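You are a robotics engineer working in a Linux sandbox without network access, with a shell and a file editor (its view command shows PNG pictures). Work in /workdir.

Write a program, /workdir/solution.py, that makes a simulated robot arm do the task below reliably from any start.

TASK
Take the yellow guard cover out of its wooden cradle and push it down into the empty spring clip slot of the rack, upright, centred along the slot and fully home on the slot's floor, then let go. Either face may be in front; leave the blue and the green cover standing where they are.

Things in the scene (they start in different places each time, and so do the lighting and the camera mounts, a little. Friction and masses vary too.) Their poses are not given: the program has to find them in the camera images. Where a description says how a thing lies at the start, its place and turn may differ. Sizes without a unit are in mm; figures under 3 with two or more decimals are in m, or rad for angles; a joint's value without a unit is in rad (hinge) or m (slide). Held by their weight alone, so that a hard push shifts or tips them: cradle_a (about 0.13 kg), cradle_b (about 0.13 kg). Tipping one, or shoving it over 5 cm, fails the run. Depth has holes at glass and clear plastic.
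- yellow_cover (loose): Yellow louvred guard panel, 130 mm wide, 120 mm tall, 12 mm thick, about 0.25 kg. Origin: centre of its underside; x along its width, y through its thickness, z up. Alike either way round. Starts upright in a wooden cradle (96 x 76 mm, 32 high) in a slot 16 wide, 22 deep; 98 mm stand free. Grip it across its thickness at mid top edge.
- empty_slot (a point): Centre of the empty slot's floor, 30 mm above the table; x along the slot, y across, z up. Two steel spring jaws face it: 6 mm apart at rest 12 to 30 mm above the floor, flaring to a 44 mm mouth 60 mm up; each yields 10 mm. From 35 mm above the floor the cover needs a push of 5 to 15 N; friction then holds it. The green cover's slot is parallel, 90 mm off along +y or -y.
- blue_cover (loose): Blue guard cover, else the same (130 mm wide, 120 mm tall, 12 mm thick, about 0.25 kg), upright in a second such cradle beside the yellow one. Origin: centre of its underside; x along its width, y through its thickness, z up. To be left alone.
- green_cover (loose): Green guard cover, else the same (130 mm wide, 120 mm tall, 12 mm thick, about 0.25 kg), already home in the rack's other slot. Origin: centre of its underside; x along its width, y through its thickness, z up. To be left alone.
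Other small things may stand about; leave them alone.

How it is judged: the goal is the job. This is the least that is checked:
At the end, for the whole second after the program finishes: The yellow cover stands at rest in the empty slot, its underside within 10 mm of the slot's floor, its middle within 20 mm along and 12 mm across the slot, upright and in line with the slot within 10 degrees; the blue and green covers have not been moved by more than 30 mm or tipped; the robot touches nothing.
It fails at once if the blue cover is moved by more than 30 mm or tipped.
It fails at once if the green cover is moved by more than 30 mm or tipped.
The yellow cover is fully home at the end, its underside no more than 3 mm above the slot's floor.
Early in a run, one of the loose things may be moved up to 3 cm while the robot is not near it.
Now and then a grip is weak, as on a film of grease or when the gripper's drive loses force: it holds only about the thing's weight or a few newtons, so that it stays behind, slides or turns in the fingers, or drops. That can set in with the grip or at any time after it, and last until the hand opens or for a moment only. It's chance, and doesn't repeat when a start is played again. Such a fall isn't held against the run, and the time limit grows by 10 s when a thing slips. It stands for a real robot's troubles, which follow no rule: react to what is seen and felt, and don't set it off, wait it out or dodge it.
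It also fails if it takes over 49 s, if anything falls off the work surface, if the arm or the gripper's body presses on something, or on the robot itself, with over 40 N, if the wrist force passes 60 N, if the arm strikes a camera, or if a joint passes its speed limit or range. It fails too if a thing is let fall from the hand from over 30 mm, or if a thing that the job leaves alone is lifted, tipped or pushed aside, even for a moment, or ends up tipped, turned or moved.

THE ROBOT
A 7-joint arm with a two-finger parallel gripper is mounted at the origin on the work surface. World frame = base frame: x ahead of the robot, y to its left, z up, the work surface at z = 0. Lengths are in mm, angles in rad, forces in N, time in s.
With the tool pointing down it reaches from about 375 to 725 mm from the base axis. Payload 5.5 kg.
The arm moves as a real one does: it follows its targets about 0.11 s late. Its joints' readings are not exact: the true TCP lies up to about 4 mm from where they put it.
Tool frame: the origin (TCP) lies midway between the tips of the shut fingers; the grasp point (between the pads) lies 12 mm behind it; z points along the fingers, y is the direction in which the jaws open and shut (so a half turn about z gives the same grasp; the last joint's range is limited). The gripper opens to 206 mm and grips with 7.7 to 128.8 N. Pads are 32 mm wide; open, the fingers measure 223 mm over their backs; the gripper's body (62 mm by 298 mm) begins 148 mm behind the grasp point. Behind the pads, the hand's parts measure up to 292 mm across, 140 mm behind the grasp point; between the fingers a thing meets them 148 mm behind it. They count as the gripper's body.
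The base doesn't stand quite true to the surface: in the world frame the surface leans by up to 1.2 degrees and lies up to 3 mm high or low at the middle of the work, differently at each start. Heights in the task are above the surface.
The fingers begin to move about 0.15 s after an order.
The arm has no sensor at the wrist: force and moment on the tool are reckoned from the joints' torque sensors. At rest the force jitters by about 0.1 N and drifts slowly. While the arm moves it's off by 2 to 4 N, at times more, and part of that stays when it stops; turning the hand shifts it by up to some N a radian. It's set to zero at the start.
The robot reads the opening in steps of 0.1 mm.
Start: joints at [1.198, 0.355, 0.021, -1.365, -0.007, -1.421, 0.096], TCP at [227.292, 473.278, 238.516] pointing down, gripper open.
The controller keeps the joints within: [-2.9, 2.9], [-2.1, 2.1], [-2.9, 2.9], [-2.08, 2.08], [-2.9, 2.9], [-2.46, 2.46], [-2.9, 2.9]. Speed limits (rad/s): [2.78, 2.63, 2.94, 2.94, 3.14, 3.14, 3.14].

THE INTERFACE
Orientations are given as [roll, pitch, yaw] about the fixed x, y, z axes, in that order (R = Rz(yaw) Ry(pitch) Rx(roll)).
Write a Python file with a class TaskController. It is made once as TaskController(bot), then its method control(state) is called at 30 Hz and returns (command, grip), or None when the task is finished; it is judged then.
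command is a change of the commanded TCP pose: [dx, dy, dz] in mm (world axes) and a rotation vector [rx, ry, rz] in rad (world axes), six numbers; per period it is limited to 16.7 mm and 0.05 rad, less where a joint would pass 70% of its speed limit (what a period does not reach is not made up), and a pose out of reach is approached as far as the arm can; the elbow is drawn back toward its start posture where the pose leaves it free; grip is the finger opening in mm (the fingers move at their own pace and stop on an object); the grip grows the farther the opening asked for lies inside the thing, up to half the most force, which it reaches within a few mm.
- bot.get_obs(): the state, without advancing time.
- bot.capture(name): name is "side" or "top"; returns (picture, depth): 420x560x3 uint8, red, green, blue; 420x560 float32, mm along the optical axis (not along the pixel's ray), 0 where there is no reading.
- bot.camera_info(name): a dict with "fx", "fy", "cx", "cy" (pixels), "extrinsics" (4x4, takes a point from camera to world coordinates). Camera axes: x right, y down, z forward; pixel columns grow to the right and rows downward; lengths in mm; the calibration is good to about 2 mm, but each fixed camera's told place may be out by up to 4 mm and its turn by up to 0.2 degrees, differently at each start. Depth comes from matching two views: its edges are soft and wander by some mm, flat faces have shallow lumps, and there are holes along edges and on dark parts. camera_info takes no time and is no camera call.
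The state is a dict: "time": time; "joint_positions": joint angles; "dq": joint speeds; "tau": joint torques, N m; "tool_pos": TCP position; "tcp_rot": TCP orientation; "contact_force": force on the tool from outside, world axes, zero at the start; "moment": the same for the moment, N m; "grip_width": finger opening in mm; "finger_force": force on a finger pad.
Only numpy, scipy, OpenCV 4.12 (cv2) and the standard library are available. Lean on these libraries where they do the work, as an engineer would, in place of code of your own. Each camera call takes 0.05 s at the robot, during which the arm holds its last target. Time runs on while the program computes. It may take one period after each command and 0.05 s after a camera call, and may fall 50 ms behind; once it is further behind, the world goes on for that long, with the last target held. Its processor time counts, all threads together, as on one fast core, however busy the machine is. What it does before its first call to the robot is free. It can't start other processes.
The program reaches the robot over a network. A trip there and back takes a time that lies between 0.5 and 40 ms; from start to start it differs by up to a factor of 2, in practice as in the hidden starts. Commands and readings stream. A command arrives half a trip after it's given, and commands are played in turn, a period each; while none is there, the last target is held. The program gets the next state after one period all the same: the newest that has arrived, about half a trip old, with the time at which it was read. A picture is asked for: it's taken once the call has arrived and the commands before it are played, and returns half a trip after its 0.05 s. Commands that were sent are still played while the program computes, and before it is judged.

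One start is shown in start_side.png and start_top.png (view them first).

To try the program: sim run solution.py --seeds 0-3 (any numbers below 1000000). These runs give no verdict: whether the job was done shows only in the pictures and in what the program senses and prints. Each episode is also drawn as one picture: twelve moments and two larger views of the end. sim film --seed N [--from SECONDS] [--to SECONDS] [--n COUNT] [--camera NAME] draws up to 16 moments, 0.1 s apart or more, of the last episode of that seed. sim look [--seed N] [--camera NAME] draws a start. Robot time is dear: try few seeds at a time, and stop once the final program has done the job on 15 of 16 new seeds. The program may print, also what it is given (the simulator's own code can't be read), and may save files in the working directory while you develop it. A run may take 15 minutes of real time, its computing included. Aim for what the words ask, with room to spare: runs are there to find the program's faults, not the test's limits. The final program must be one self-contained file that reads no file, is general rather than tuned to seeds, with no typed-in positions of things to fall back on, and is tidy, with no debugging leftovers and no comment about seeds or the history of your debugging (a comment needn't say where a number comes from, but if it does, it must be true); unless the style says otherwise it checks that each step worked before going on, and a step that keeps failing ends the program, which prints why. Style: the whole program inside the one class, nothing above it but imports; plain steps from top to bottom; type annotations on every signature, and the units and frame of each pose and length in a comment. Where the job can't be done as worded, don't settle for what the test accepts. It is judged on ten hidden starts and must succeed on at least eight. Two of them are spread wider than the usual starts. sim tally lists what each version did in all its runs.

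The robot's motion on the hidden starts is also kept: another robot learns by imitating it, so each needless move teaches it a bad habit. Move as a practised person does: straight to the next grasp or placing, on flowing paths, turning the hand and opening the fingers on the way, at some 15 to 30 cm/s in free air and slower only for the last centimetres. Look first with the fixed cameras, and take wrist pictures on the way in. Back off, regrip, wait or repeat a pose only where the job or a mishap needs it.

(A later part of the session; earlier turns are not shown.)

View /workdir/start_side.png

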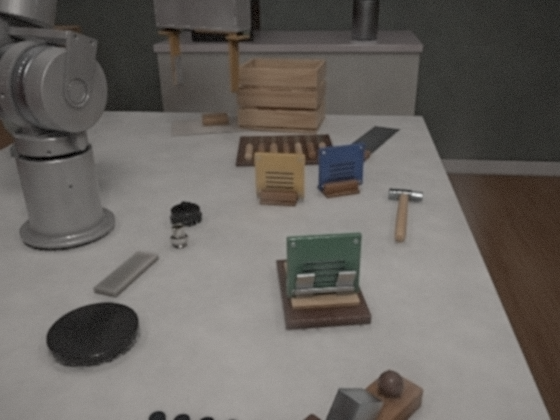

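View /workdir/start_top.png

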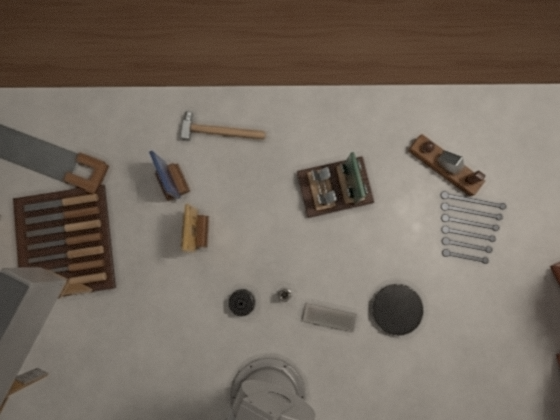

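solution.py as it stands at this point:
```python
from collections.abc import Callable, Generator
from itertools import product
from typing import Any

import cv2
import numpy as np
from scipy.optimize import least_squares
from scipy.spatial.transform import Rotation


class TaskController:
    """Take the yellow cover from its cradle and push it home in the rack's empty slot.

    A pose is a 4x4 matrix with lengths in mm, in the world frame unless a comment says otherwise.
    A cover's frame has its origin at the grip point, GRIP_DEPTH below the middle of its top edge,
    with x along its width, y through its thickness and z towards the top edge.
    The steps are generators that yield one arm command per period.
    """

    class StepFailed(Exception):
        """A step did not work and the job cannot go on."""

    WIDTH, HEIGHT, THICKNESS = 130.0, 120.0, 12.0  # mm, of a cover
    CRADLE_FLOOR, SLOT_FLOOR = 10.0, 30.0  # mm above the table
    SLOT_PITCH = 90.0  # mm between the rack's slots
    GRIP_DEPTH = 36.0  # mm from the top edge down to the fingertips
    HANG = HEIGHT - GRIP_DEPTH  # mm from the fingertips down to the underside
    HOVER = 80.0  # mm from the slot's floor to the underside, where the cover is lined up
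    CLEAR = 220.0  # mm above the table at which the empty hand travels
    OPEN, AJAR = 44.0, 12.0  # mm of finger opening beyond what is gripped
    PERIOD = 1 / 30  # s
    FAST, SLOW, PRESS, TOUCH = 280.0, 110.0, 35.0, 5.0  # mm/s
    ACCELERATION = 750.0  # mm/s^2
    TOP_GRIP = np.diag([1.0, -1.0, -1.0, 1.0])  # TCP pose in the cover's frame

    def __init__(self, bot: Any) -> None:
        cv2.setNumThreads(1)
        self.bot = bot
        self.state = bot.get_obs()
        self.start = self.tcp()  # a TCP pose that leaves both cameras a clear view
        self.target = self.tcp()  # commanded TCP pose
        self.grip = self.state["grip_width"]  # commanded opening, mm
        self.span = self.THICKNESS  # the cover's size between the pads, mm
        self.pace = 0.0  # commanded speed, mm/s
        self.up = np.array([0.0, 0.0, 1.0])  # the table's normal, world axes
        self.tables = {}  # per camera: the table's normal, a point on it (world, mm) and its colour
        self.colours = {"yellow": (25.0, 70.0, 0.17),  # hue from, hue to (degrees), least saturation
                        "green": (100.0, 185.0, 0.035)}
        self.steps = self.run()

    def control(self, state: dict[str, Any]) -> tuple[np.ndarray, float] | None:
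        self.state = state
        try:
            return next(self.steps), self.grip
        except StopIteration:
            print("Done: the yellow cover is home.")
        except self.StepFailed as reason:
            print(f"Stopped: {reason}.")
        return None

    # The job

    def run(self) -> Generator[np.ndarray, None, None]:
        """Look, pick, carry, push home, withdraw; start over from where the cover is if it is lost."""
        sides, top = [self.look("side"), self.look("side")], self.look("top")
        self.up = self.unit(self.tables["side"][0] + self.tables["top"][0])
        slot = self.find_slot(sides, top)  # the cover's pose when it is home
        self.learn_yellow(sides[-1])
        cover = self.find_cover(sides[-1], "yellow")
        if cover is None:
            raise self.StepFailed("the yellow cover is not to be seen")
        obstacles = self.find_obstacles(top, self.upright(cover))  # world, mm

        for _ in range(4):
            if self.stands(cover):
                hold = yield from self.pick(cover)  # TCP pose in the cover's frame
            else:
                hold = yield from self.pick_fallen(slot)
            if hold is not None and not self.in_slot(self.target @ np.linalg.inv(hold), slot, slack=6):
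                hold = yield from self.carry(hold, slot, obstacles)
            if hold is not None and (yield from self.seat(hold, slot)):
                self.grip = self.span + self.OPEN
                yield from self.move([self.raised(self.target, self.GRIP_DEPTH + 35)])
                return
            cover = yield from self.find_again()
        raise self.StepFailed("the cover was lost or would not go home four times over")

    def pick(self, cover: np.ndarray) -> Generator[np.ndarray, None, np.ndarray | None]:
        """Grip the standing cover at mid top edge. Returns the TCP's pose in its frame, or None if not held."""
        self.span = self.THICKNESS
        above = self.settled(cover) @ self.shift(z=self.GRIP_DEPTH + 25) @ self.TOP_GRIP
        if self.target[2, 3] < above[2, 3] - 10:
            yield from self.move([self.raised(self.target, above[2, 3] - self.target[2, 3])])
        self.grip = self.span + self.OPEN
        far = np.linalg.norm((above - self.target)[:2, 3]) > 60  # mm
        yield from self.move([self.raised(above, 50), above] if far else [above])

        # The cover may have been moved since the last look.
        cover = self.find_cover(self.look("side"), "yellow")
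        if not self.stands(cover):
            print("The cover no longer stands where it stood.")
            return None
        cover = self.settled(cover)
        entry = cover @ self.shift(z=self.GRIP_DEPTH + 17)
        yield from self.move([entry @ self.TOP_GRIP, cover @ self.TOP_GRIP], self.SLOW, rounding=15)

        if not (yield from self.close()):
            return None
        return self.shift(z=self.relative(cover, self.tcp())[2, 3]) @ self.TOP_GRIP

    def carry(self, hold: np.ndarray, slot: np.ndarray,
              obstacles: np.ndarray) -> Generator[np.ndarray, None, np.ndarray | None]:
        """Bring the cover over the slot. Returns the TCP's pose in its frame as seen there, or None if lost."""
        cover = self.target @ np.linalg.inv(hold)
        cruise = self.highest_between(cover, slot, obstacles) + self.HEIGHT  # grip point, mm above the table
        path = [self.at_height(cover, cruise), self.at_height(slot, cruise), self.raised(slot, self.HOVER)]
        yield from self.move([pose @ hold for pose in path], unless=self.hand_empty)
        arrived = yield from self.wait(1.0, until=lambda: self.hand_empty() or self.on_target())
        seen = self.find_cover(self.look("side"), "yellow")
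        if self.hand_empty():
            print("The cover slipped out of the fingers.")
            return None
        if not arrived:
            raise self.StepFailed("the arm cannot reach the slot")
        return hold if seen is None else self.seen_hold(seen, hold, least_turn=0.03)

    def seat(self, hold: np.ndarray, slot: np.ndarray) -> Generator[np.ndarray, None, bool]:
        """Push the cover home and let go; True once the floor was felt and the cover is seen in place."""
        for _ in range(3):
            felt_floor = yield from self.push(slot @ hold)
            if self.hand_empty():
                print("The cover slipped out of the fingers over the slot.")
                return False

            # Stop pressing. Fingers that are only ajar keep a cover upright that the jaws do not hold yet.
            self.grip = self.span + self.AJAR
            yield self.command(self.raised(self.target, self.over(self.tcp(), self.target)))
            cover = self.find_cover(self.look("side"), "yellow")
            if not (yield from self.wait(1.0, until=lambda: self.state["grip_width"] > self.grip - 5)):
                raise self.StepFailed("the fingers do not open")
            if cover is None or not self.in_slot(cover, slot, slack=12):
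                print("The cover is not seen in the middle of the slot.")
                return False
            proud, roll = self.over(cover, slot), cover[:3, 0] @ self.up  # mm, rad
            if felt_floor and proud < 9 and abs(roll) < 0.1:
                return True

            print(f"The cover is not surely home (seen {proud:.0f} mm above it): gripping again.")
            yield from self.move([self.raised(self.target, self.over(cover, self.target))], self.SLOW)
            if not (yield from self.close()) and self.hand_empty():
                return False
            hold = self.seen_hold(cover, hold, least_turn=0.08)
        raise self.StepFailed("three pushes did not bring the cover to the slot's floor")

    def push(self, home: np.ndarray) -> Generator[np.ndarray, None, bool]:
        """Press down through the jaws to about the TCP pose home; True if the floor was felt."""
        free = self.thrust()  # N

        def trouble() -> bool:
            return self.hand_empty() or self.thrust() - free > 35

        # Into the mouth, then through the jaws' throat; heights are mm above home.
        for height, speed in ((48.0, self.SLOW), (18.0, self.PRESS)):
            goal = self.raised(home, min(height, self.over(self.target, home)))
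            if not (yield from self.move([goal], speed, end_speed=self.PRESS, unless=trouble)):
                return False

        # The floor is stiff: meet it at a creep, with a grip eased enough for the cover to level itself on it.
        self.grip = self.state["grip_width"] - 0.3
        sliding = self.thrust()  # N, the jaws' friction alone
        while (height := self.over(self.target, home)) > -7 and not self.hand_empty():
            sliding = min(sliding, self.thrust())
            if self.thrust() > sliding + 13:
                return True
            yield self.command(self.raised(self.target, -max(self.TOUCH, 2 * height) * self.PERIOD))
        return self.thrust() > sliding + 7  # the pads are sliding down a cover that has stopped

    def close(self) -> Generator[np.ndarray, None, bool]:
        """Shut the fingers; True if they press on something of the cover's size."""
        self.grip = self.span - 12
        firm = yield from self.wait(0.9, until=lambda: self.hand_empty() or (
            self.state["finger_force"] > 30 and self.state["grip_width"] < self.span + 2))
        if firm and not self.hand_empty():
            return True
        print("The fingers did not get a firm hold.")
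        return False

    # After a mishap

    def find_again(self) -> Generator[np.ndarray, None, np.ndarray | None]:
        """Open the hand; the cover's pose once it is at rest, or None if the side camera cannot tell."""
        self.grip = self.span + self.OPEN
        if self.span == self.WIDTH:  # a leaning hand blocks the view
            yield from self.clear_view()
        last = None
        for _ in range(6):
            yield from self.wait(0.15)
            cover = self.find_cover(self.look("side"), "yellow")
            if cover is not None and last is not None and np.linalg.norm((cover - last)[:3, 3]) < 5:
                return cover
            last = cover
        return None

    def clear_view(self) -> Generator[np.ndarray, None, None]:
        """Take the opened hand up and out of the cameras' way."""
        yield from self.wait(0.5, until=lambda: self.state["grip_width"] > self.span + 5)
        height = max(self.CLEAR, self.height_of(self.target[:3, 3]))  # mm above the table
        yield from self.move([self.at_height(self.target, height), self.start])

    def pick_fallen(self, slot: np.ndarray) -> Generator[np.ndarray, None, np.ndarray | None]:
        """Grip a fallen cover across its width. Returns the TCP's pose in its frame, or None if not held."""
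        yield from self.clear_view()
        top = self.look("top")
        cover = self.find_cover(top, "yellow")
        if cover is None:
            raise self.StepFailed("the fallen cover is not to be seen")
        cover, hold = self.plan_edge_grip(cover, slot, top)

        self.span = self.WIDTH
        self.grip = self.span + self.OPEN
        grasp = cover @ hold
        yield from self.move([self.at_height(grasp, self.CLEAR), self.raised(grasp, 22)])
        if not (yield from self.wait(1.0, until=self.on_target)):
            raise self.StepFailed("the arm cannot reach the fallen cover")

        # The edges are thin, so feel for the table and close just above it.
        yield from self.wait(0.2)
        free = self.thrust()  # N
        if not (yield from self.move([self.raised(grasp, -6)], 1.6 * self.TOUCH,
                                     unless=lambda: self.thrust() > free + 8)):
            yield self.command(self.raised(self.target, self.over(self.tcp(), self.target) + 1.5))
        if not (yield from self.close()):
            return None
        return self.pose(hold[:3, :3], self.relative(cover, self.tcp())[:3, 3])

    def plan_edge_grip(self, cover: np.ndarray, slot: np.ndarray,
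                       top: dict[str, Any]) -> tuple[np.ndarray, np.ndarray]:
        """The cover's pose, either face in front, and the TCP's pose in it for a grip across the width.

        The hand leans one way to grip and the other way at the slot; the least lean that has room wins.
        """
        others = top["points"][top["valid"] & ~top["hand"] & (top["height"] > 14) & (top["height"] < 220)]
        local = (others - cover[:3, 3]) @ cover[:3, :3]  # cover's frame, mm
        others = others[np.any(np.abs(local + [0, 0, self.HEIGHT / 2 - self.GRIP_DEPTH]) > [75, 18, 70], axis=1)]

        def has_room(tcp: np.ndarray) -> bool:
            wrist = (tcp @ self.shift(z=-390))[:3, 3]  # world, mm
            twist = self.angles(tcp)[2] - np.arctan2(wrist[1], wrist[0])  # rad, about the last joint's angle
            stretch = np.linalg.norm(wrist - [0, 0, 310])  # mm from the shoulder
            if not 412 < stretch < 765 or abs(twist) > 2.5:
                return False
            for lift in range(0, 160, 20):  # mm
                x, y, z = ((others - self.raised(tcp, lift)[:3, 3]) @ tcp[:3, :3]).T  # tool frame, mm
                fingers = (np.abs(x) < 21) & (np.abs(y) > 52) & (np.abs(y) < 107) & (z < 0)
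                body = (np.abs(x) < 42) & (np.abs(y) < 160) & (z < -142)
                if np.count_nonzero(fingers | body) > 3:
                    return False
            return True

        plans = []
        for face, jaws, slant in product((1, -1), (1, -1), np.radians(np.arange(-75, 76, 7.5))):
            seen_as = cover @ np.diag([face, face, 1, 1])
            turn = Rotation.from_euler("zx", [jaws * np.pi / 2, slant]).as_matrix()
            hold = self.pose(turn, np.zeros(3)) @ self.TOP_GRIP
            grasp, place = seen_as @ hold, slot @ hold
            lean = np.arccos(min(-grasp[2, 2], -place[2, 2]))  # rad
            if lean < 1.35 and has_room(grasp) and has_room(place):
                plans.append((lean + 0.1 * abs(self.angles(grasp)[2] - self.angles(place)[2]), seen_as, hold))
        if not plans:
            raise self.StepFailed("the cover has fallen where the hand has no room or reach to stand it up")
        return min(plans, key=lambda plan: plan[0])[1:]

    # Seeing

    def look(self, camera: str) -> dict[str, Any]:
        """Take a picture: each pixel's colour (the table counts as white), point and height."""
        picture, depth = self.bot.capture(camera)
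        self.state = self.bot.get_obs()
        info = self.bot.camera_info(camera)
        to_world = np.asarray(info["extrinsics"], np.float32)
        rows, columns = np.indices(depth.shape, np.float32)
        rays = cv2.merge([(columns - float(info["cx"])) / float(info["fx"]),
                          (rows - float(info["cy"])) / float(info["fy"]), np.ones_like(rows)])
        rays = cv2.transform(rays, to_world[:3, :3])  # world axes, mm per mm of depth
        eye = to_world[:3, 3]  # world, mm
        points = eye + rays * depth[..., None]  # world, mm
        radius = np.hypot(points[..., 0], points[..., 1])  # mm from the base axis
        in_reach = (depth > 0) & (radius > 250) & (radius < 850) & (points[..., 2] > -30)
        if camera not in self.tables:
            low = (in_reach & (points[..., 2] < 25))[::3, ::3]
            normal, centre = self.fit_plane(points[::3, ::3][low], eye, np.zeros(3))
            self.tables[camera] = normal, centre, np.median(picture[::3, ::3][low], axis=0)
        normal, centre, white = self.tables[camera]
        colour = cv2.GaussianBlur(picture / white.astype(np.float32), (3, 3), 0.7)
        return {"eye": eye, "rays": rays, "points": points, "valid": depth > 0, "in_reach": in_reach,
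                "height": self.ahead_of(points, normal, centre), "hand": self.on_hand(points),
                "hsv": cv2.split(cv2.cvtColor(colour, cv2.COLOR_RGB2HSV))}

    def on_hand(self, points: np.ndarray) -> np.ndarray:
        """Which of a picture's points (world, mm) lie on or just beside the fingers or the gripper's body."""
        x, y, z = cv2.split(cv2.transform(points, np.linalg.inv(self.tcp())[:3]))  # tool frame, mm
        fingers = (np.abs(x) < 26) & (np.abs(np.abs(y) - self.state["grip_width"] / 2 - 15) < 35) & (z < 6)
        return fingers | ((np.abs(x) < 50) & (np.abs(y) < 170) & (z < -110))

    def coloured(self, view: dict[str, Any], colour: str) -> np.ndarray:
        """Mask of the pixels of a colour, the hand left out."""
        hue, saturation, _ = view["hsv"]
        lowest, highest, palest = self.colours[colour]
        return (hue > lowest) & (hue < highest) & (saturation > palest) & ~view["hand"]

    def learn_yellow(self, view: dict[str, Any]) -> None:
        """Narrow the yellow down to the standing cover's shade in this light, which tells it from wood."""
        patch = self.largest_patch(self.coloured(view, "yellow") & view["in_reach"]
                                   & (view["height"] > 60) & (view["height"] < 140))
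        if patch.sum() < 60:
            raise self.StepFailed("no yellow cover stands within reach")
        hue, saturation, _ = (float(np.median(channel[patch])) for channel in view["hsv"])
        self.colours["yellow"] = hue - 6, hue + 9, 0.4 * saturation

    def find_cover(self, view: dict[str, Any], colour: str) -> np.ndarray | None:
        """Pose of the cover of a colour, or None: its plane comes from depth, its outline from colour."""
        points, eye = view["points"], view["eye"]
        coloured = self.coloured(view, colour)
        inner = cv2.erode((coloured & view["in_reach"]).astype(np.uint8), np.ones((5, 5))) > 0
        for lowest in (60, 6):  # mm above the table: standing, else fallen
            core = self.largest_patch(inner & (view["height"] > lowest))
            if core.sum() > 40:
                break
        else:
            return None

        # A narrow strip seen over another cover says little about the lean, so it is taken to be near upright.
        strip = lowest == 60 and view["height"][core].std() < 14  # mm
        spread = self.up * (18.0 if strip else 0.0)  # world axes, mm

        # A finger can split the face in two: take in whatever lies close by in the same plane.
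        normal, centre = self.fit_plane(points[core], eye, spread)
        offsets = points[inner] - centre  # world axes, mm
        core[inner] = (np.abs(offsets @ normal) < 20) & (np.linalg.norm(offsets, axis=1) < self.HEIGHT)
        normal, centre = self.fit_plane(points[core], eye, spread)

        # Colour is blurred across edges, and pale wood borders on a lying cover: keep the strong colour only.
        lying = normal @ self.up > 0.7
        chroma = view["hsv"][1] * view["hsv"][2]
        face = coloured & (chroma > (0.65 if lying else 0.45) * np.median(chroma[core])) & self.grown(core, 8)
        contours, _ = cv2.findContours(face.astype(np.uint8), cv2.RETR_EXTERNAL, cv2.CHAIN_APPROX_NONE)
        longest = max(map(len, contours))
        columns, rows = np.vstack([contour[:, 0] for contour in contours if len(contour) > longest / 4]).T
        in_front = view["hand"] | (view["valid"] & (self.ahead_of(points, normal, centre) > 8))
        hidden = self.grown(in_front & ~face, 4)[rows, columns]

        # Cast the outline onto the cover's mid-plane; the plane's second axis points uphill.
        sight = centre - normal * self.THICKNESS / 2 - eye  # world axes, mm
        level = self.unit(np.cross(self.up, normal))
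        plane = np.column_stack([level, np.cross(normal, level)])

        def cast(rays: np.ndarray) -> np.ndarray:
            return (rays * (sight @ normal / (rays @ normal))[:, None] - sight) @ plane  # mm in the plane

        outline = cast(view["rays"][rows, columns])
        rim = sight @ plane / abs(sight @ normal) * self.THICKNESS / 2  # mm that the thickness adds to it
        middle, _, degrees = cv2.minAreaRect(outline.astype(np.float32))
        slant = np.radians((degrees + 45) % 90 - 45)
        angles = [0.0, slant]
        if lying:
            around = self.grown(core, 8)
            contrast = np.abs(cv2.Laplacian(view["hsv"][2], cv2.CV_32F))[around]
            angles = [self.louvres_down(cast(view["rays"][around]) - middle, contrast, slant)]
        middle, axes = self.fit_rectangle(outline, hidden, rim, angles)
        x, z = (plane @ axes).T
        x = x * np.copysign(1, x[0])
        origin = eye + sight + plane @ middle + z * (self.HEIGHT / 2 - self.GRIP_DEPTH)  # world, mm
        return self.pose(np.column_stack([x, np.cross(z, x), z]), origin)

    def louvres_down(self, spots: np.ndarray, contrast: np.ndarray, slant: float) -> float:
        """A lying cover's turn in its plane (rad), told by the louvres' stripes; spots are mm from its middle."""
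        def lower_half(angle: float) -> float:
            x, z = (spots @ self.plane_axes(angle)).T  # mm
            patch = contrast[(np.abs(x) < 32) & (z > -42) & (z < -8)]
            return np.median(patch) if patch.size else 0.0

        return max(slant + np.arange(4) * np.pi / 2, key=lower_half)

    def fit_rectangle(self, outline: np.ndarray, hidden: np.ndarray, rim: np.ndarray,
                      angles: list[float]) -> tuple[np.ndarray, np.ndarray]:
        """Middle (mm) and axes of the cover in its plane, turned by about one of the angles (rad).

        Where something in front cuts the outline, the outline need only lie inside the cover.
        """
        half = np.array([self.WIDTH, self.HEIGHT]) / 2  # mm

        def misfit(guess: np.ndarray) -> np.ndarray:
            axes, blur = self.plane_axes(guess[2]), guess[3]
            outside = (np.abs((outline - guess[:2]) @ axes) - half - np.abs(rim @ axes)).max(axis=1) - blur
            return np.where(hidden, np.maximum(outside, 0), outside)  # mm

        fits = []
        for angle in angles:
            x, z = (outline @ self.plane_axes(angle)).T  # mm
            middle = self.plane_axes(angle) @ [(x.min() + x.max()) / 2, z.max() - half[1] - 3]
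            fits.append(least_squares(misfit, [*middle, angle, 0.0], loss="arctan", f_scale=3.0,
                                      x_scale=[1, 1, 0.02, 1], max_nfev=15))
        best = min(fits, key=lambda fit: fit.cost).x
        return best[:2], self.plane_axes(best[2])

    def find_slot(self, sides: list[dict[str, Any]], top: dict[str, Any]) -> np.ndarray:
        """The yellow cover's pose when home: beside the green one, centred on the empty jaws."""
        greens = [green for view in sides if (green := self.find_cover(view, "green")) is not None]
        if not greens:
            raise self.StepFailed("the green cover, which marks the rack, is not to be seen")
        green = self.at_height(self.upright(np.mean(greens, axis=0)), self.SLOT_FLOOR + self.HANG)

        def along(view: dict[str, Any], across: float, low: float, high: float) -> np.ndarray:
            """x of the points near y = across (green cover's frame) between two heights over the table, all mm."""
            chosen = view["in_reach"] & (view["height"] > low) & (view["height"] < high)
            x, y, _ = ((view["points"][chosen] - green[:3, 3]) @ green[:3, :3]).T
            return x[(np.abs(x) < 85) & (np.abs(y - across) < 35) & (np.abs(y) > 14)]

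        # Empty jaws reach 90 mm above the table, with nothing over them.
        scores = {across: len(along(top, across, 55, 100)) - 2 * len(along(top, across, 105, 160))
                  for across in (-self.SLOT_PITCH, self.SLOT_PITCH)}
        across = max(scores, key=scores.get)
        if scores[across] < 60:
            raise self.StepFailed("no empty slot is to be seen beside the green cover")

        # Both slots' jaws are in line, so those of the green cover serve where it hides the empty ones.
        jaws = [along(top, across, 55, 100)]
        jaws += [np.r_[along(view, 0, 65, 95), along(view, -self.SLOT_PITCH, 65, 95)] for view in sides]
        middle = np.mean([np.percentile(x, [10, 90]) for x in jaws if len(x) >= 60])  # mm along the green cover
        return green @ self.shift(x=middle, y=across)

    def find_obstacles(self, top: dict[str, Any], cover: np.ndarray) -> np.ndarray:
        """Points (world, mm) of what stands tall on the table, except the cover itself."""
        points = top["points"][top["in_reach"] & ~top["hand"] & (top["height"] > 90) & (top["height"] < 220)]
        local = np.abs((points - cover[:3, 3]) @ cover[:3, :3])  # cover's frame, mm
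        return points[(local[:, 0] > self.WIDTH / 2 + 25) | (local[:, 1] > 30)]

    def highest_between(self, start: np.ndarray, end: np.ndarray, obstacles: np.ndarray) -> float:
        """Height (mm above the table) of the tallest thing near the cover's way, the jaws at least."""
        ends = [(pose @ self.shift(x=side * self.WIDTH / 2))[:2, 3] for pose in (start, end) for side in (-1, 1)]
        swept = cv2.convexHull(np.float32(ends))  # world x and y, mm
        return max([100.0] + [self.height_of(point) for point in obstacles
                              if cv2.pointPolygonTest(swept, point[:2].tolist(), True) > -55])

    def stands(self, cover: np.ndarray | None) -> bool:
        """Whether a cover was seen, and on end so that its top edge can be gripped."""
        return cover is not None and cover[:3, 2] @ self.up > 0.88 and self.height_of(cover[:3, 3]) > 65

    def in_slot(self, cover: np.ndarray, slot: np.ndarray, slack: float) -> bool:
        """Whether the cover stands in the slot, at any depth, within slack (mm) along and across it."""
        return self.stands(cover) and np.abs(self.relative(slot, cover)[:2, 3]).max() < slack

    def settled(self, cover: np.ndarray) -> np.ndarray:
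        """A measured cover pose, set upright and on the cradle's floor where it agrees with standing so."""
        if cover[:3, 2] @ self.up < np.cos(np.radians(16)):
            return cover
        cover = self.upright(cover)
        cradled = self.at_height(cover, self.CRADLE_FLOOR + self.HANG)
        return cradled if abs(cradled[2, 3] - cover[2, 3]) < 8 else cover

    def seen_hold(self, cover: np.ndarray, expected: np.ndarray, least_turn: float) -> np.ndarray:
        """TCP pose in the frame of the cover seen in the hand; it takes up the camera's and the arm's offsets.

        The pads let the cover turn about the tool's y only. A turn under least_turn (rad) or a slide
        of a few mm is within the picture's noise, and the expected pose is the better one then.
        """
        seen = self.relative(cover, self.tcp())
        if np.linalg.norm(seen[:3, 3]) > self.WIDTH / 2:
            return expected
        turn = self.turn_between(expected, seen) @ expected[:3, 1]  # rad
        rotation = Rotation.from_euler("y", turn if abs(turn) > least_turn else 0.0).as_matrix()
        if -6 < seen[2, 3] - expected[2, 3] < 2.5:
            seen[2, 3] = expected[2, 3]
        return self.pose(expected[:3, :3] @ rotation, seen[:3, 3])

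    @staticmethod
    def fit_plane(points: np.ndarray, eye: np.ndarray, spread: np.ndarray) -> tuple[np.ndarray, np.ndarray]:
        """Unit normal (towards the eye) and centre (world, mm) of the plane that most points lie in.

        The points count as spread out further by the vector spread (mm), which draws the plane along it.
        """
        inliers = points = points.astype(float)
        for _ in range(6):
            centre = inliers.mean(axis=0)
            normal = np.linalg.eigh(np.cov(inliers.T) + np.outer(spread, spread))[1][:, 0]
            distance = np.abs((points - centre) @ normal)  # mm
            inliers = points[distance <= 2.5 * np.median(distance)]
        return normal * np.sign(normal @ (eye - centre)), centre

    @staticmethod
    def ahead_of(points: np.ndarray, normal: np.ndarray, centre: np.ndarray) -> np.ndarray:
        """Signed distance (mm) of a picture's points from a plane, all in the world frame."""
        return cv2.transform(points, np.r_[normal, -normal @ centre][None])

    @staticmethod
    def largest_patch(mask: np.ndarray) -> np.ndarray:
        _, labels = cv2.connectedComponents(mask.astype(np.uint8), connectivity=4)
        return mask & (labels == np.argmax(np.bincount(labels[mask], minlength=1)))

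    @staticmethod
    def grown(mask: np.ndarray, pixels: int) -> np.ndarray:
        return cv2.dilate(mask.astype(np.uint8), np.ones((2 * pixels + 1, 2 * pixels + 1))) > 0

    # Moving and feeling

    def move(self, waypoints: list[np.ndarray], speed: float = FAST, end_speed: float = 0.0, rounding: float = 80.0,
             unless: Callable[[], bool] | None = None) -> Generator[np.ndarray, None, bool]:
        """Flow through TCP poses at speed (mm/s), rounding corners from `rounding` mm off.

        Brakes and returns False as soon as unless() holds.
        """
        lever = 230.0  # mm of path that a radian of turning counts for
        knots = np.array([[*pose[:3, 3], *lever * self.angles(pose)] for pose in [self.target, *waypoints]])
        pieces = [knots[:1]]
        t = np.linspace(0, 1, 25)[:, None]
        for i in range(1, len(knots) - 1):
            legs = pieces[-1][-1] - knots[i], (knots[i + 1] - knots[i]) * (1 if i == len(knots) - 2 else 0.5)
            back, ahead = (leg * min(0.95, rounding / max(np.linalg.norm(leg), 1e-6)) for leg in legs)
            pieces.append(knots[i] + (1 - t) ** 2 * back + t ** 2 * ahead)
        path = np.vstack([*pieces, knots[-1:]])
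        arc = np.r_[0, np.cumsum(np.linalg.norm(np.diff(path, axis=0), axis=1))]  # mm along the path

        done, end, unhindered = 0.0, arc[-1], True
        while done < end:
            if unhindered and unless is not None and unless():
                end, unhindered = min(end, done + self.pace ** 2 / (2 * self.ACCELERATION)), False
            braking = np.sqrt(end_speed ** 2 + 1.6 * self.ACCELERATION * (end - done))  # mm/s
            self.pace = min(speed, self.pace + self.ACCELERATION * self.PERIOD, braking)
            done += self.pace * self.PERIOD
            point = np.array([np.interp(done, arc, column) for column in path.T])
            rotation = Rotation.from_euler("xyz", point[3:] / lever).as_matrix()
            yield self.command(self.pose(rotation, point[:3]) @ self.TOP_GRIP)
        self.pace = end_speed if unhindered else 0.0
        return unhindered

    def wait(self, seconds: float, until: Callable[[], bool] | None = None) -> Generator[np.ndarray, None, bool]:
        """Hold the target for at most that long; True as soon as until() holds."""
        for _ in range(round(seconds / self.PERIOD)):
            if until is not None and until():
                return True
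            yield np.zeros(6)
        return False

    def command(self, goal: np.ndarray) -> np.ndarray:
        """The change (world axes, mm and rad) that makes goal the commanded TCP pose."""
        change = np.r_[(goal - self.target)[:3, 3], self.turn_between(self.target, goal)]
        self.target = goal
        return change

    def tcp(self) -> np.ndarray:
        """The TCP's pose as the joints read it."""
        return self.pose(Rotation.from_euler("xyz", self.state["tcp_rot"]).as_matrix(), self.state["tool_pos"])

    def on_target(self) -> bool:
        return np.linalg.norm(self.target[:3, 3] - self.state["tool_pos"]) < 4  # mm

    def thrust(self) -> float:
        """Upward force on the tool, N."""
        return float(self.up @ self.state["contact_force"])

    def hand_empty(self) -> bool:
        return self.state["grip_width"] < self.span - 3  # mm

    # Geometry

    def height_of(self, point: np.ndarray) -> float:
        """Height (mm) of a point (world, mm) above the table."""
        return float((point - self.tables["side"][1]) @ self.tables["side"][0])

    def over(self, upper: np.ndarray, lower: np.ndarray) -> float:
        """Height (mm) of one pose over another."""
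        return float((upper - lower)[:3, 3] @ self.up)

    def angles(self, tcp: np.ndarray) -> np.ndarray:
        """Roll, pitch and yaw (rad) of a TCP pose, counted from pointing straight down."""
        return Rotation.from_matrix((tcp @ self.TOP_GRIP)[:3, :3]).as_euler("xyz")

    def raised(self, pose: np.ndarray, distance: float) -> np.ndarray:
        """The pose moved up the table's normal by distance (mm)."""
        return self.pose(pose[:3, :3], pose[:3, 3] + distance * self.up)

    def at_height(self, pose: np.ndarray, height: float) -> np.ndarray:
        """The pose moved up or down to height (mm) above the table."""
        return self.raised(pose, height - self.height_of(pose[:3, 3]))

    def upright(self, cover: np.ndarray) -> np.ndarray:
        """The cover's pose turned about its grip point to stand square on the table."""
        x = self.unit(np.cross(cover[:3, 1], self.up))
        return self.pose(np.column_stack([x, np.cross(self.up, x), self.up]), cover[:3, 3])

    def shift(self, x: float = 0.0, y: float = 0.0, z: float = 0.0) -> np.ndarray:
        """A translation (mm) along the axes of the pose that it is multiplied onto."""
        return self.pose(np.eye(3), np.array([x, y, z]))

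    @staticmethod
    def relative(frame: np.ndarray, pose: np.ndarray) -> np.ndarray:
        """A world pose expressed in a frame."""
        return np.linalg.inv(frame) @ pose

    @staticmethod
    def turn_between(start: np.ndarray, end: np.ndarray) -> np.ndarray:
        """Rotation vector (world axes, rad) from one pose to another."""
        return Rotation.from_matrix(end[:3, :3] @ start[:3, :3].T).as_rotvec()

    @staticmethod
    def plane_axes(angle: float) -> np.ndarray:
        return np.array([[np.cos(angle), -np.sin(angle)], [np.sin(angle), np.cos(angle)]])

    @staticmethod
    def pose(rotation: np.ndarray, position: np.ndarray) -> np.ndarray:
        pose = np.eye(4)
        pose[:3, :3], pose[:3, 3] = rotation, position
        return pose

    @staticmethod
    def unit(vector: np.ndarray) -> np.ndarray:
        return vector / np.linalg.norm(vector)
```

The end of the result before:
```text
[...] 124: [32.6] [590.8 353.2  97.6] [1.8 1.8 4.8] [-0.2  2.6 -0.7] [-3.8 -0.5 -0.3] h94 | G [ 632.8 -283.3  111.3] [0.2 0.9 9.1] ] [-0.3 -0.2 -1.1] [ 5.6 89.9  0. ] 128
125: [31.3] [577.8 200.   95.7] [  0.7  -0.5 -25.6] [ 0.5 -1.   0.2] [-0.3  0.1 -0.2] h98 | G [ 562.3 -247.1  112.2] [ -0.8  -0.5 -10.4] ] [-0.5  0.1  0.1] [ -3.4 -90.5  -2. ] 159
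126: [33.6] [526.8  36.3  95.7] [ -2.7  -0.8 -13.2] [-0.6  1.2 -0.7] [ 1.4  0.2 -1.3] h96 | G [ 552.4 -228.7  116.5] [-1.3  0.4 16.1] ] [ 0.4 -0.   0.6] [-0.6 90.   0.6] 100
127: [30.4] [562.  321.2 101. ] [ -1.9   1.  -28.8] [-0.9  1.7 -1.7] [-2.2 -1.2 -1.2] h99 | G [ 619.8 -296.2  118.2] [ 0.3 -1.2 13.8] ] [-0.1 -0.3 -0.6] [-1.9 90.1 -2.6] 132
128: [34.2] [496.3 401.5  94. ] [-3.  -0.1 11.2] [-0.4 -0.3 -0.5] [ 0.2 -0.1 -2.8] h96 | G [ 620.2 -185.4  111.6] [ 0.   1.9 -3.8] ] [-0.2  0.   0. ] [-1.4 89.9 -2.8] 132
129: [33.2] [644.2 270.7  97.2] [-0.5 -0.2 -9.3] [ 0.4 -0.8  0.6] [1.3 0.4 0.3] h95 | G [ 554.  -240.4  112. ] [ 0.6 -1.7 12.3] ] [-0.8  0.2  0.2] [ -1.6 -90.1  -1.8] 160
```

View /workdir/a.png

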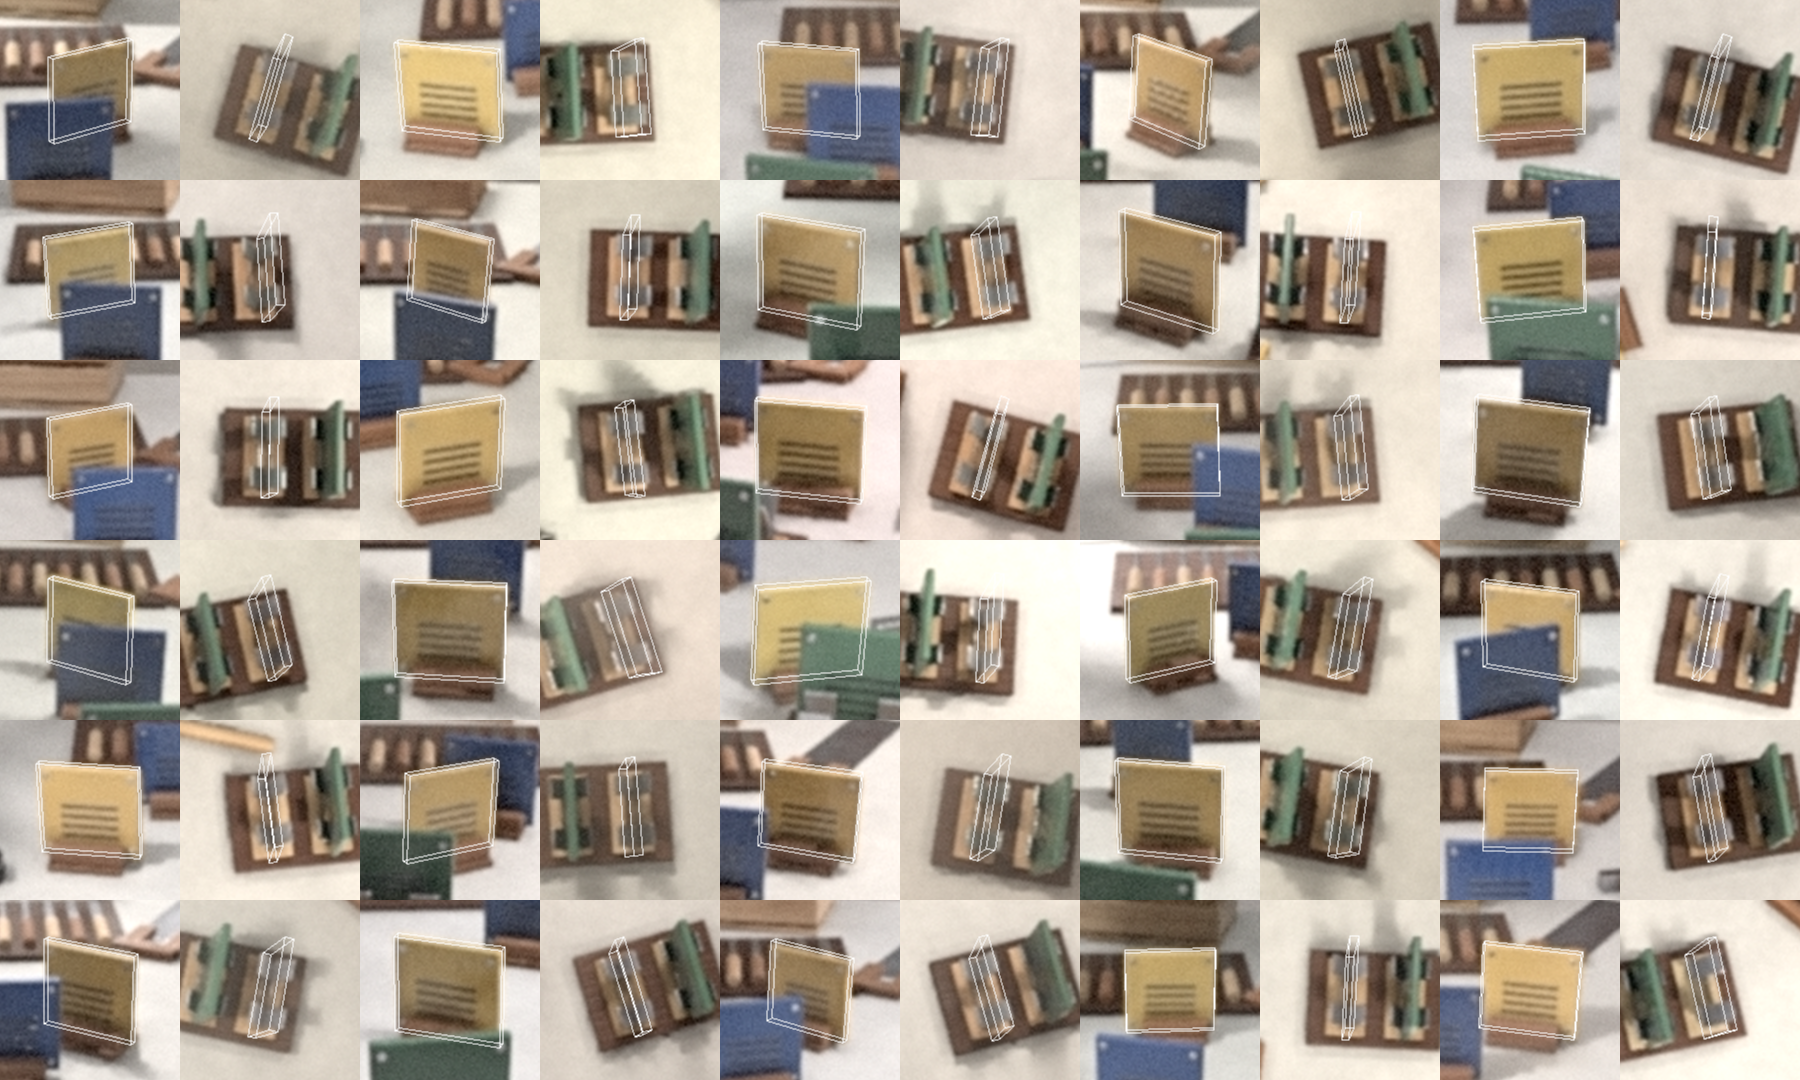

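```bash
cd /workdir; python3 - <<'E'
s=open('solution.py').read()
def rep(a,b,n=1):
    global s
    assert s.count(a)==n,(s.count(a),a)
    s=s.replace(a,b)
rep("abs(cradled[2, 3] - cover[2, 3]) < 8 else cover","-7 < self.over(cover, cradled) < 14 else cover")
rep("""            proud, roll = self.over(cover, slot), cover[:3, 0] @ self.up  # mm, rad
            if felt_floor and proud < 9 and abs(roll) < 0.1:
""","""            along, across, proud = self.relative(slot, cover)[:3, 3]  # mm from home, slot axes
            roll = cover[:3, 0] @ self.up  # rad
            if felt_floor and proud < 9 and abs(roll) < 0.1:
                print(f"Floor felt; cover seen {along:+.0f} mm along, {across:+.0f} mm across, {proud:+.0f} mm up.")
""")
rep("if cover is None or not self.in_slot(","if not self.in_slot(")
rep("def in_slot(self, cover: np.ndarray,","def in_slot(self, cover: np.ndarray | None,")
rep("""        above = self.settled(cover) @ self.shift(z=self.GRIP_DEPTH + 25) @ self.TOP_GRIP
        if self.target[2, 3] < above[2, 3] - 10:
            yield from self.move([self.raised(self.target, above[2, 3] - self.target[2, 3])])
""","""        above = self.settled(cover) @ self.shift(z=self.GRIP_DEPTH + 25) @ self.TOP_GRIP  # TCP; world, mm
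        if self.over(above, self.target) > 10:
            yield from self.move([self.raised(self.target, self.over(above, self.target))])
""")
rep("self.GRIP_DEPTH + 17)\n","self.GRIP_DEPTH + 17)  # just over the top edge; world, mm\n")
rep("        grasp = cover @ hold\n","        grasp = cover @ hold  # TCP; world, mm\n")
rep("seen_as @ hold, slot @ hold\n","seen_as @ hold, slot @ hold  # TCP; world, mm\n")
rep("# the cover's pose when it is home","# the cover's pose when it is home; world, mm")
rep("a clear view\n","a clear view; world, mm\n")
rep("# commanded TCP pose\n","# commanded TCP pose; world, mm\n")
rep("        seen = self.relative(cover, self.tcp())\n","        seen = self.relative(cover, self.tcp())  # cover's frame, mm\n")
open('solution.py','w').write(s)
E
sed -n '188,395p' solution.py; awk 'length>120' solution.py; sim run solution.py --seeds 200-215
```

```text
        return False

    # After a mishap

    def find_again(self) -> Generator[np.ndarray, None, np.ndarray | None]:
        """Open the hand; the cover's pose once it is at rest, or None if the side camera cannot tell."""
        self.grip = self.span + self.OPEN
        if self.span == self.WIDTH:  # a leaning hand blocks the view
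            yield from self.clear_view()
        last = None
        for _ in range(6):
            yield from self.wait(0.15)
            cover = self.find_cover(self.look("side"), "yellow")
            if cover is not None and last is not None and np.linalg.norm((cover - last)[:3, 3]) < 5:
                return cover
            last = cover
        return None

    def clear_view(self) -> Generator[np.ndarray, None, None]:
        """Take the opened hand up and out of the cameras' way."""
        yield from self.wait(0.5, until=lambda: self.state["grip_width"] > self.span + 5)
        height = max(self.CLEAR, self.height_of(self.target[:3, 3]))  # mm above the table
        yield from self.move([self.at_height(self.target, height), self.start])

    def pick_fallen(self, slot: np.ndarray) -> Generator[np.ndarray, None, np.ndarray | None]:
        """Grip a fallen cover across its width. Returns the TCP's pose in its frame, or None if not held."""
        yield from self.clear_view()
        top = self.look("top")
        cover = self.find_cover(top, "yellow")
        if cover is None:
            raise self.StepFailed("the fallen cover is not to be seen")
        cover, hold = self.plan_edge_grip(cover, slot, top)

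        self.span = self.WIDTH
        self.grip = self.span + self.OPEN
        grasp = cover @ hold  # TCP; world, mm
        yield from self.move([self.at_height(grasp, self.CLEAR), self.raised(grasp, 22)])
        if not (yield from self.wait(1.0, until=self.on_target)):
            raise self.StepFailed("the arm cannot reach the fallen cover")

        # The edges are thin, so feel for the table and close just above it.
        yield from self.wait(0.2)
        free = self.thrust()  # N
        if not (yield from self.move([self.raised(grasp, -6)], 1.6 * self.TOUCH,
                                     unless=lambda: self.thrust() > free + 8)):
            yield self.command(self.raised(self.target, self.over(self.tcp(), self.target) + 1.5))
        if not (yield from self.close()):
            return None
        return self.pose(hold[:3, :3], self.relative(cover, self.tcp())[:3, 3])

    def plan_edge_grip(self, cover: np.ndarray, slot: np.ndarray,
                       top: dict[str, Any]) -> tuple[np.ndarray, np.ndarray]:
        """The cover's pose, either face in front, and the TCP's pose in it for a grip across the width.

        The hand leans one way to grip and the other way at the slot; the least lean that has room wins.
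        """
        others = top["points"][top["valid"] & ~top["hand"] & (top["height"] > 14) & (top["height"] < 220)]
        local = (others - cover[:3, 3]) @ cover[:3, :3]  # cover's frame, mm
        others = others[np.any(np.abs(local + [0, 0, self.HEIGHT / 2 - self.GRIP_DEPTH]) > [75, 18, 70], axis=1)]

        def has_room(tcp: np.ndarray) -> bool:
            wrist = (tcp @ self.shift(z=-390))[:3, 3]  # world, mm
            twist = self.angles(tcp)[2] - np.arctan2(wrist[1], wrist[0])  # rad, about the last joint's angle
            stretch = np.linalg.norm(wrist - [0, 0, 310])  # mm from the shoulder
            if not 412 < stretch < 765 or abs(twist) > 2.5:
                return False
            for lift in range(0, 160, 20):  # mm
                x, y, z = ((others - self.raised(tcp, lift)[:3, 3]) @ tcp[:3, :3]).T  # tool frame, mm
                fingers = (np.abs(x) < 21) & (np.abs(y) > 52) & (np.abs(y) < 107) & (z < 0)
                body = (np.abs(x) < 42) & (np.abs(y) < 160) & (z < -142)
                if np.count_nonzero(fingers | body) > 3:
                    return False
            return True

        plans = []
        for face, jaws, slant in product((1, -1), (1, -1), np.radians(np.arange(-75, 76, 7.5))):
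            seen_as = cover @ np.diag([face, face, 1, 1])
            turn = Rotation.from_euler("zx", [jaws * np.pi / 2, slant]).as_matrix()
            hold = self.pose(turn, np.zeros(3)) @ self.TOP_GRIP
            grasp, place = seen_as @ hold, slot @ hold  # TCP; world, mm
            lean = np.arccos(min(-grasp[2, 2], -place[2, 2]))  # rad
            if lean < 1.35 and has_room(grasp) and has_room(place):
                plans.append((lean + 0.1 * abs(self.angles(grasp)[2] - self.angles(place)[2]), seen_as, hold))
        if not plans:
            raise self.StepFailed("the cover has fallen where the hand has no room or reach to stand it up")
        return min(plans, key=lambda plan: plan[0])[1:]

    # Seeing

    def look(self, camera: str) -> dict[str, Any]:
        """Take a picture: each pixel's colour (the table counts as white), point and height."""
        picture, depth = self.bot.capture(camera)
        self.state = self.bot.get_obs()
        info = self.bot.camera_info(camera)
        to_world = np.asarray(info["extrinsics"], np.float32)
        rows, columns = np.indices(depth.shape, np.float32)
        rays = cv2.merge([(columns - float(info["cx"])) / float(info["fx"]),
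                          (rows - float(info["cy"])) / float(info["fy"]), np.ones_like(rows)])
        rays = cv2.transform(rays, to_world[:3, :3])  # world axes, mm per mm of depth
        eye = to_world[:3, 3]  # world, mm
        points = eye + rays * depth[..., None]  # world, mm
        radius = np.hypot(points[..., 0], points[..., 1])  # mm from the base axis
        in_reach = (depth > 0) & (radius > 250) & (radius < 850) & (points[..., 2] > -30)
        if camera not in self.tables:
            low = (in_reach & (points[..., 2] < 25))[::3, ::3]
            normal, centre = self.fit_plane(points[::3, ::3][low], eye, np.zeros(3))
            self.tables[camera] = normal, centre, np.median(picture[::3, ::3][low], axis=0)
        normal, centre, white = self.tables[camera]
        colour = cv2.GaussianBlur(picture / white.astype(np.float32), (3, 3), 0.7)
        return {"eye": eye, "rays": rays, "points": points, "valid": depth > 0, "in_reach": in_reach,
                "height": self.ahead_of(points, normal, centre), "hand": self.on_hand(points),
                "hsv": cv2.split(cv2.cvtColor(colour, cv2.COLOR_RGB2HSV))}

    def on_hand(self, points: np.ndarray) -> np.ndarray:
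        """Which of a picture's points (world, mm) lie on or just beside the fingers or the gripper's body."""
        x, y, z = cv2.split(cv2.transform(points, np.linalg.inv(self.tcp())[:3]))  # tool frame, mm
        fingers = (np.abs(x) < 26) & (np.abs(np.abs(y) - self.state["grip_width"] / 2 - 15) < 35) & (z < 6)
        return fingers | ((np.abs(x) < 50) & (np.abs(y) < 170) & (z < -110))

    def coloured(self, view: dict[str, Any], colour: str) -> np.ndarray:
        """Mask of the pixels of a colour, the hand left out."""
        hue, saturation, _ = view["hsv"]
        lowest, highest, palest = self.colours[colour]
        return (hue > lowest) & (hue < highest) & (saturation > palest) & ~view["hand"]

    def learn_yellow(self, view: dict[str, Any]) -> None:
        """Narrow the yellow down to the standing cover's shade in this light, which tells it from wood."""
        patch = self.largest_patch(self.coloured(view, "yellow") & view["in_reach"]
                                   & (view["height"] > 60) & (view["height"] < 140))
        if patch.sum() < 60:
            raise self.StepFailed("no yellow cover stands within reach")
        hue, saturation, _ = (float(np.median(channel[patch])) for channel in view["hsv"])
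        self.colours["yellow"] = hue - 6, hue + 9, 0.4 * saturation

    def find_cover(self, view: dict[str, Any], colour: str) -> np.ndarray | None:
        """Pose of the cover of a colour, or None: its plane comes from depth, its outline from colour."""
        points, eye = view["points"], view["eye"]
        coloured = self.coloured(view, colour)
        inner = cv2.erode((coloured & view["in_reach"]).astype(np.uint8), np.ones((5, 5))) > 0
        for lowest in (60, 6):  # mm above the table: standing, else fallen
            core = self.largest_patch(inner & (view["height"] > lowest))
            if core.sum() > 40:
                break
        else:
            return None

        # A narrow strip seen over another cover says little about the lean, so it is taken to be near upright.
        strip = lowest == 60 and view["height"][core].std() < 14  # mm
        spread = self.up * (18.0 if strip else 0.0)  # world axes, mm

        # A finger can split the face in two: take in whatever lies close by in the same plane.
        normal, centre = self.fit_plane(points[core], eye, spread)
        offsets = points[inner] - centre  # world axes, mm
        core[inner] = (np.abs(offsets @ normal) < 20) & (np.linalg.norm(offsets, axis=1) < self.HEIGHT)
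        normal, centre = self.fit_plane(points[core], eye, spread)

        # Colour is blurred across edges, and pale wood borders on a lying cover: keep the strong colour only.
        lying = normal @ self.up > 0.7
        chroma = view["hsv"][1] * view["hsv"][2]
        face = coloured & (chroma > (0.65 if lying else 0.45) * np.median(chroma[core])) & self.grown(core, 8)
        contours, _ = cv2.findContours(face.astype(np.uint8), cv2.RETR_EXTERNAL, cv2.CHAIN_APPROX_NONE)
        longest = max(map(len, contours))
        columns, rows = np.vstack([contour[:, 0] for contour in contours if len(contour) > longest / 4]).T
        in_front = view["hand"] | (view["valid"] & (self.ahead_of(points, normal, centre) > 8))
        hidden = self.grown(in_front & ~face, 4)[rows, columns]

        # Cast the outline onto the cover's mid-plane; the plane's second axis points uphill.
        sight = centre - normal * self.THICKNESS / 2 - eye  # world axes, mm
        level = self.unit(np.cross(self.up, normal))
        plane = np.column_stack([level, np.cross(normal, level)])

        def cast(rays: np.ndarray) -> np.ndarray:
            return (rays * (sight @ normal / (rays @ normal))[:, None] - sight) @ plane  # mm in the plane

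        outline = cast(view["rays"][rows, columns])
        rim = sight @ plane / abs(sight @ normal) * self.THICKNESS / 2  # mm that the thickness adds to it
        middle, _, degrees = cv2.minAreaRect(outline.astype(np.float32))
        slant = np.radians((degrees + 45) % 90 - 45)
        angles = [0.0, slant]
        if lying:
            around = self.grown(core, 8)
            contrast = np.abs(cv2.Laplacian(view["hsv"][2], cv2.CV_32F))[around]
            angles = [self.louvres_down(cast(view["rays"][around]) - middle, contrast, slant)]
        middle, axes = self.fit_rectangle(outline, hidden, rim, angles)
        x, z = (plane @ axes).T
        x = x * np.copysign(1, x[0])
        origin = eye + sight + plane @ middle + z * (self.HEIGHT / 2 - self.GRIP_DEPTH)  # world, mm
        return self.pose(np.column_stack([x, np.cross(z, x), z]), origin)

    def louvres_down(self, spots: np.ndarray, contrast: np.ndarray, slant: float) -> float:
        """A lying cover's turn in its plane (rad), told by the louvres' stripes; spots are mm from its middle."""
        def lower_half(angle: float) -> float:
            x, z = (spots @ self.plane_axes(angle)).T  # mm
            patch = contrast[(np.abs(x) < 32) & (z > -42) & (z < -8)]
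            return np.median(patch) if patch.size else 0.0

        return max(slant + np.arange(4) * np.pi / 2, key=lower_half)

    def fit_rectangle(self, outline: np.ndarray, hidden: np.ndarray, rim: np.ndarray,
                      angles: list[float]) -> tuple[np.ndarray, np.ndarray]:
        """Middle (mm) and axes of the cover in its plane, turned by about one of the angles (rad).

        Where something in front cuts the outline, the outline need only lie inside the cover.
        """
        half = np.array([self.WIDTH, self.HEIGHT]) / 2  # mm

        def misfit(guess: np.ndarray) -> np.ndarray:
            axes, blur = self.plane_axes(guess[2]), guess[3]
seed 200: ran (10.86 s, 0.06 s of it while the program computed)
  peaks (forces smoothed over 0.04 s; joint_speed as a share of its limit): {'wrist_N': 39.31, 'joint_speed': 0.21}
  printed:
    Floor felt; cover seen -1 mm along, +3 mm across, +2 mm up.
    Done: the yellow cover is home.
seed 201: ran (10.96 s, 0.05 s of it while the program computed)
  peaks (forces smoothed over 0.04 s; joint_speed as a share of its limit): {'wrist_N': 21.99, 'joint_speed': 0.21}
  printed:
    Floor felt; cover seen +0 mm along, +1 mm across, +0 mm up.
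    Done: the yellow cover is home.
seed 202: ran (11.8 s, 0.07 s of it while the program computed)
  peaks (forces smoothed over 0.04 s; joint_speed as a share of its limit): {'wrist_N': 23.76, 'joint_speed': 0.28}
  printed:
    Floor felt; cover seen +2 mm along, -1 mm across, -5 mm up.
    Done: the yellow cover is home.
seed 203: ran (13.88 s, 0.07 s of it while the program computed)
  peaks (forces smoothed over 0.04 s; joint_speed as a share of its limit): {'wrist_N': 22.67, 'joint_speed': 0.25}
  printed:
    The cover is not seen in the middle of the slot.
    Floor felt; cover seen +0 mm along, +2 mm across, -2 mm up.
    Done: the yellow cover is home.
seed 204: ran (10.83 s, 0.05 s of it while the program computed)
  peaks (forces smoothed over 0.04 s; joint_speed as a share of its limit): {'wrist_N': 25.27, 'joint_speed': 0.23}
  printed:
    Floor felt; cover seen +0 mm along, -1 mm across, +6 mm up.
    Done: the yellow cover is home.
seed 205: ran (14.92 s, 0.05 s of it while the program computed)
  peaks (forces smoothed over 0.04 s; joint_speed as a share of its limit): {'wrist_N': 33.49, 'joint_speed': 0.24}
  printed:
    The cover is not seen in the middle of the slot.
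    Floor felt; cover seen +2 mm along, -4 mm across, +1 mm up.
    Done: the yellow cover is home.
seed 206: ran (11.77 s, 0.05 s of it while the program computed)
  peaks (forces smoothed over 0.04 s; joint_speed as a share of its limit): {'wrist_N': 19.9, 'joint_speed': 0.22}
  printed:
    Floor felt; cover seen +3 mm along, +1 mm across, +1 mm up.
    Done: the yellow cover is home.
seed 207: ran (12.0 s, 0.06 s of it while the program computed)
  peaks (forces smoothed over 0.04 s; joint_speed as a share of its limit): {'wrist_N': 22.68, 'joint_speed': 0.23}
  printed:
    Floor felt; cover seen +2 mm along, -0 mm across, -1 mm up.
    Done: the yellow cover is home.
seed 208: ran (11.4 s)
  peaks (forces smoothed over 0.04 s; joint_speed as a share of its limit): {'wrist_N': 20.77, 'joint_speed': 0.22}
  printed:
    Floor felt; cover seen +2 mm along, +0 mm across, -4 mm up.
    Done: the yellow cover is home.
seed 209: ran (12.43 s, 0.07 s of it while the program computed)
  peaks (forces smoothed over 0.04 s; joint_speed as a share of its limit): {'wrist_N': 33.97, 'joint_speed': 0.22}
  printed:
    The cover is not surely home (seen 17 mm above it): gripping again.
    The cover is not surely home (seen 9 mm above it): gripping again.
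    The cover is not surely home (seen 6 mm above it): gripping again.
    Stopped: three pushes did not bring the cover to the slot's floor.
seed 210: ran (12.32 s, 0.05 s of it while the program computed)
  peaks (forces smoothed over 0.04 s; joint_speed as a share of its limit): {'wrist_N': 21.03, 'joint_speed': 0.27}
  printed:
    Floor felt; cover seen +1 mm along, +0 mm across, +1 mm up.
    Done: the yellow cover is home.
seed 211: ran (10.65 s, 0.06 s of it while the program computed)
  peaks (forces smoothed over 0.04 s; joint_speed as a share of its limit): {'wrist_N': 16.5, 'joint_speed': 0.19}
  printed:
    Floor felt; cover seen +2 mm along, -0 mm across, +1 mm up.
    Done: the yellow cover is home.
seed 212: ran (11.92 s, 0.06 s of it while the program computed)
  peaks (forces smoothed over 0.04 s; joint_speed as a share of its limit): {'wrist_N': 24.13, 'joint_speed': 0.22}
  printed:
    Floor felt; cover seen +2 mm along, +2 mm across, +1 mm up.
    Done: the yellow cover is home.
seed 213: ran (11.49 s, 0.05 s of it while the program computed)
  peaks (forces smoothed over 0.04 s; joint_speed as a share of its limit): {'wrist_N': 22.11, 'joint_speed': 0.24}
  printed:
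    Floor felt; cover seen +1 mm along, +3 mm across, -0 mm up.
    Done: the yellow cover is home.
seed 214: ran (11.25 s, 0.05 s of it while the program computed)
  peaks (forces smoothed over 0.04 s; joint_speed as a share of its limit): {'wrist_N': 21.18, 'joint_speed': 0.23}
  printed:
    Floor felt; cover seen +2 mm along, +0 mm across, -2 mm up.
    Done: the yellow cover is home.
seed 215: ran (11.08 s, 0.05 s of it while the program computed)
  peaks (forces smoothed over 0.04 s; joint_speed as a share of its limit): {'wrist_N': 14.1, 'joint_speed': 0.35}
  printed:
    Floor felt; cover seen +1 mm along, +1 mm across, -3 mm up.
    Done: the yellow cover is home.
seed 200 drawn, picture: /workdir/pics/film_84_200.png
seed 201 drawn, picture: /workdir/pics/film_84_201.png
seed 202 drawn, picture: /workdir/pics/film_84_202.png
seed 203 drawn, picture: /workdir/pics/film_84_203.png
seed 204 drawn, picture: /workdir/pics/film_84_204.png
seed 205 drawn, picture: /workdir/pics/film_84_205.png
seed 206 drawn, picture: /workdir/pics/film_84_206.png
seed 207 drawn, picture: /workdir/pics/film_84_207.png
seed 208 drawn, picture: /workdir/pics/film_84_208.png
seed 209 drawn, picture: /workdir/pics/film_84_209.png
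seed 210 drawn, picture: /workdir/pics/film_84_210.png
seed 211 drawn, picture: /workdir/pics/film_84_211.png
seed 212 drawn, picture: /workdir/pics/film_84_212.png
seed 213 drawn, picture: /workdir/pics/film_84_213.png
seed 214 drawn, picture: /workdir/pics/film_84_214.png
seed 215 drawn, picture: /workdir/pics/film_84_215.png
16 run
```

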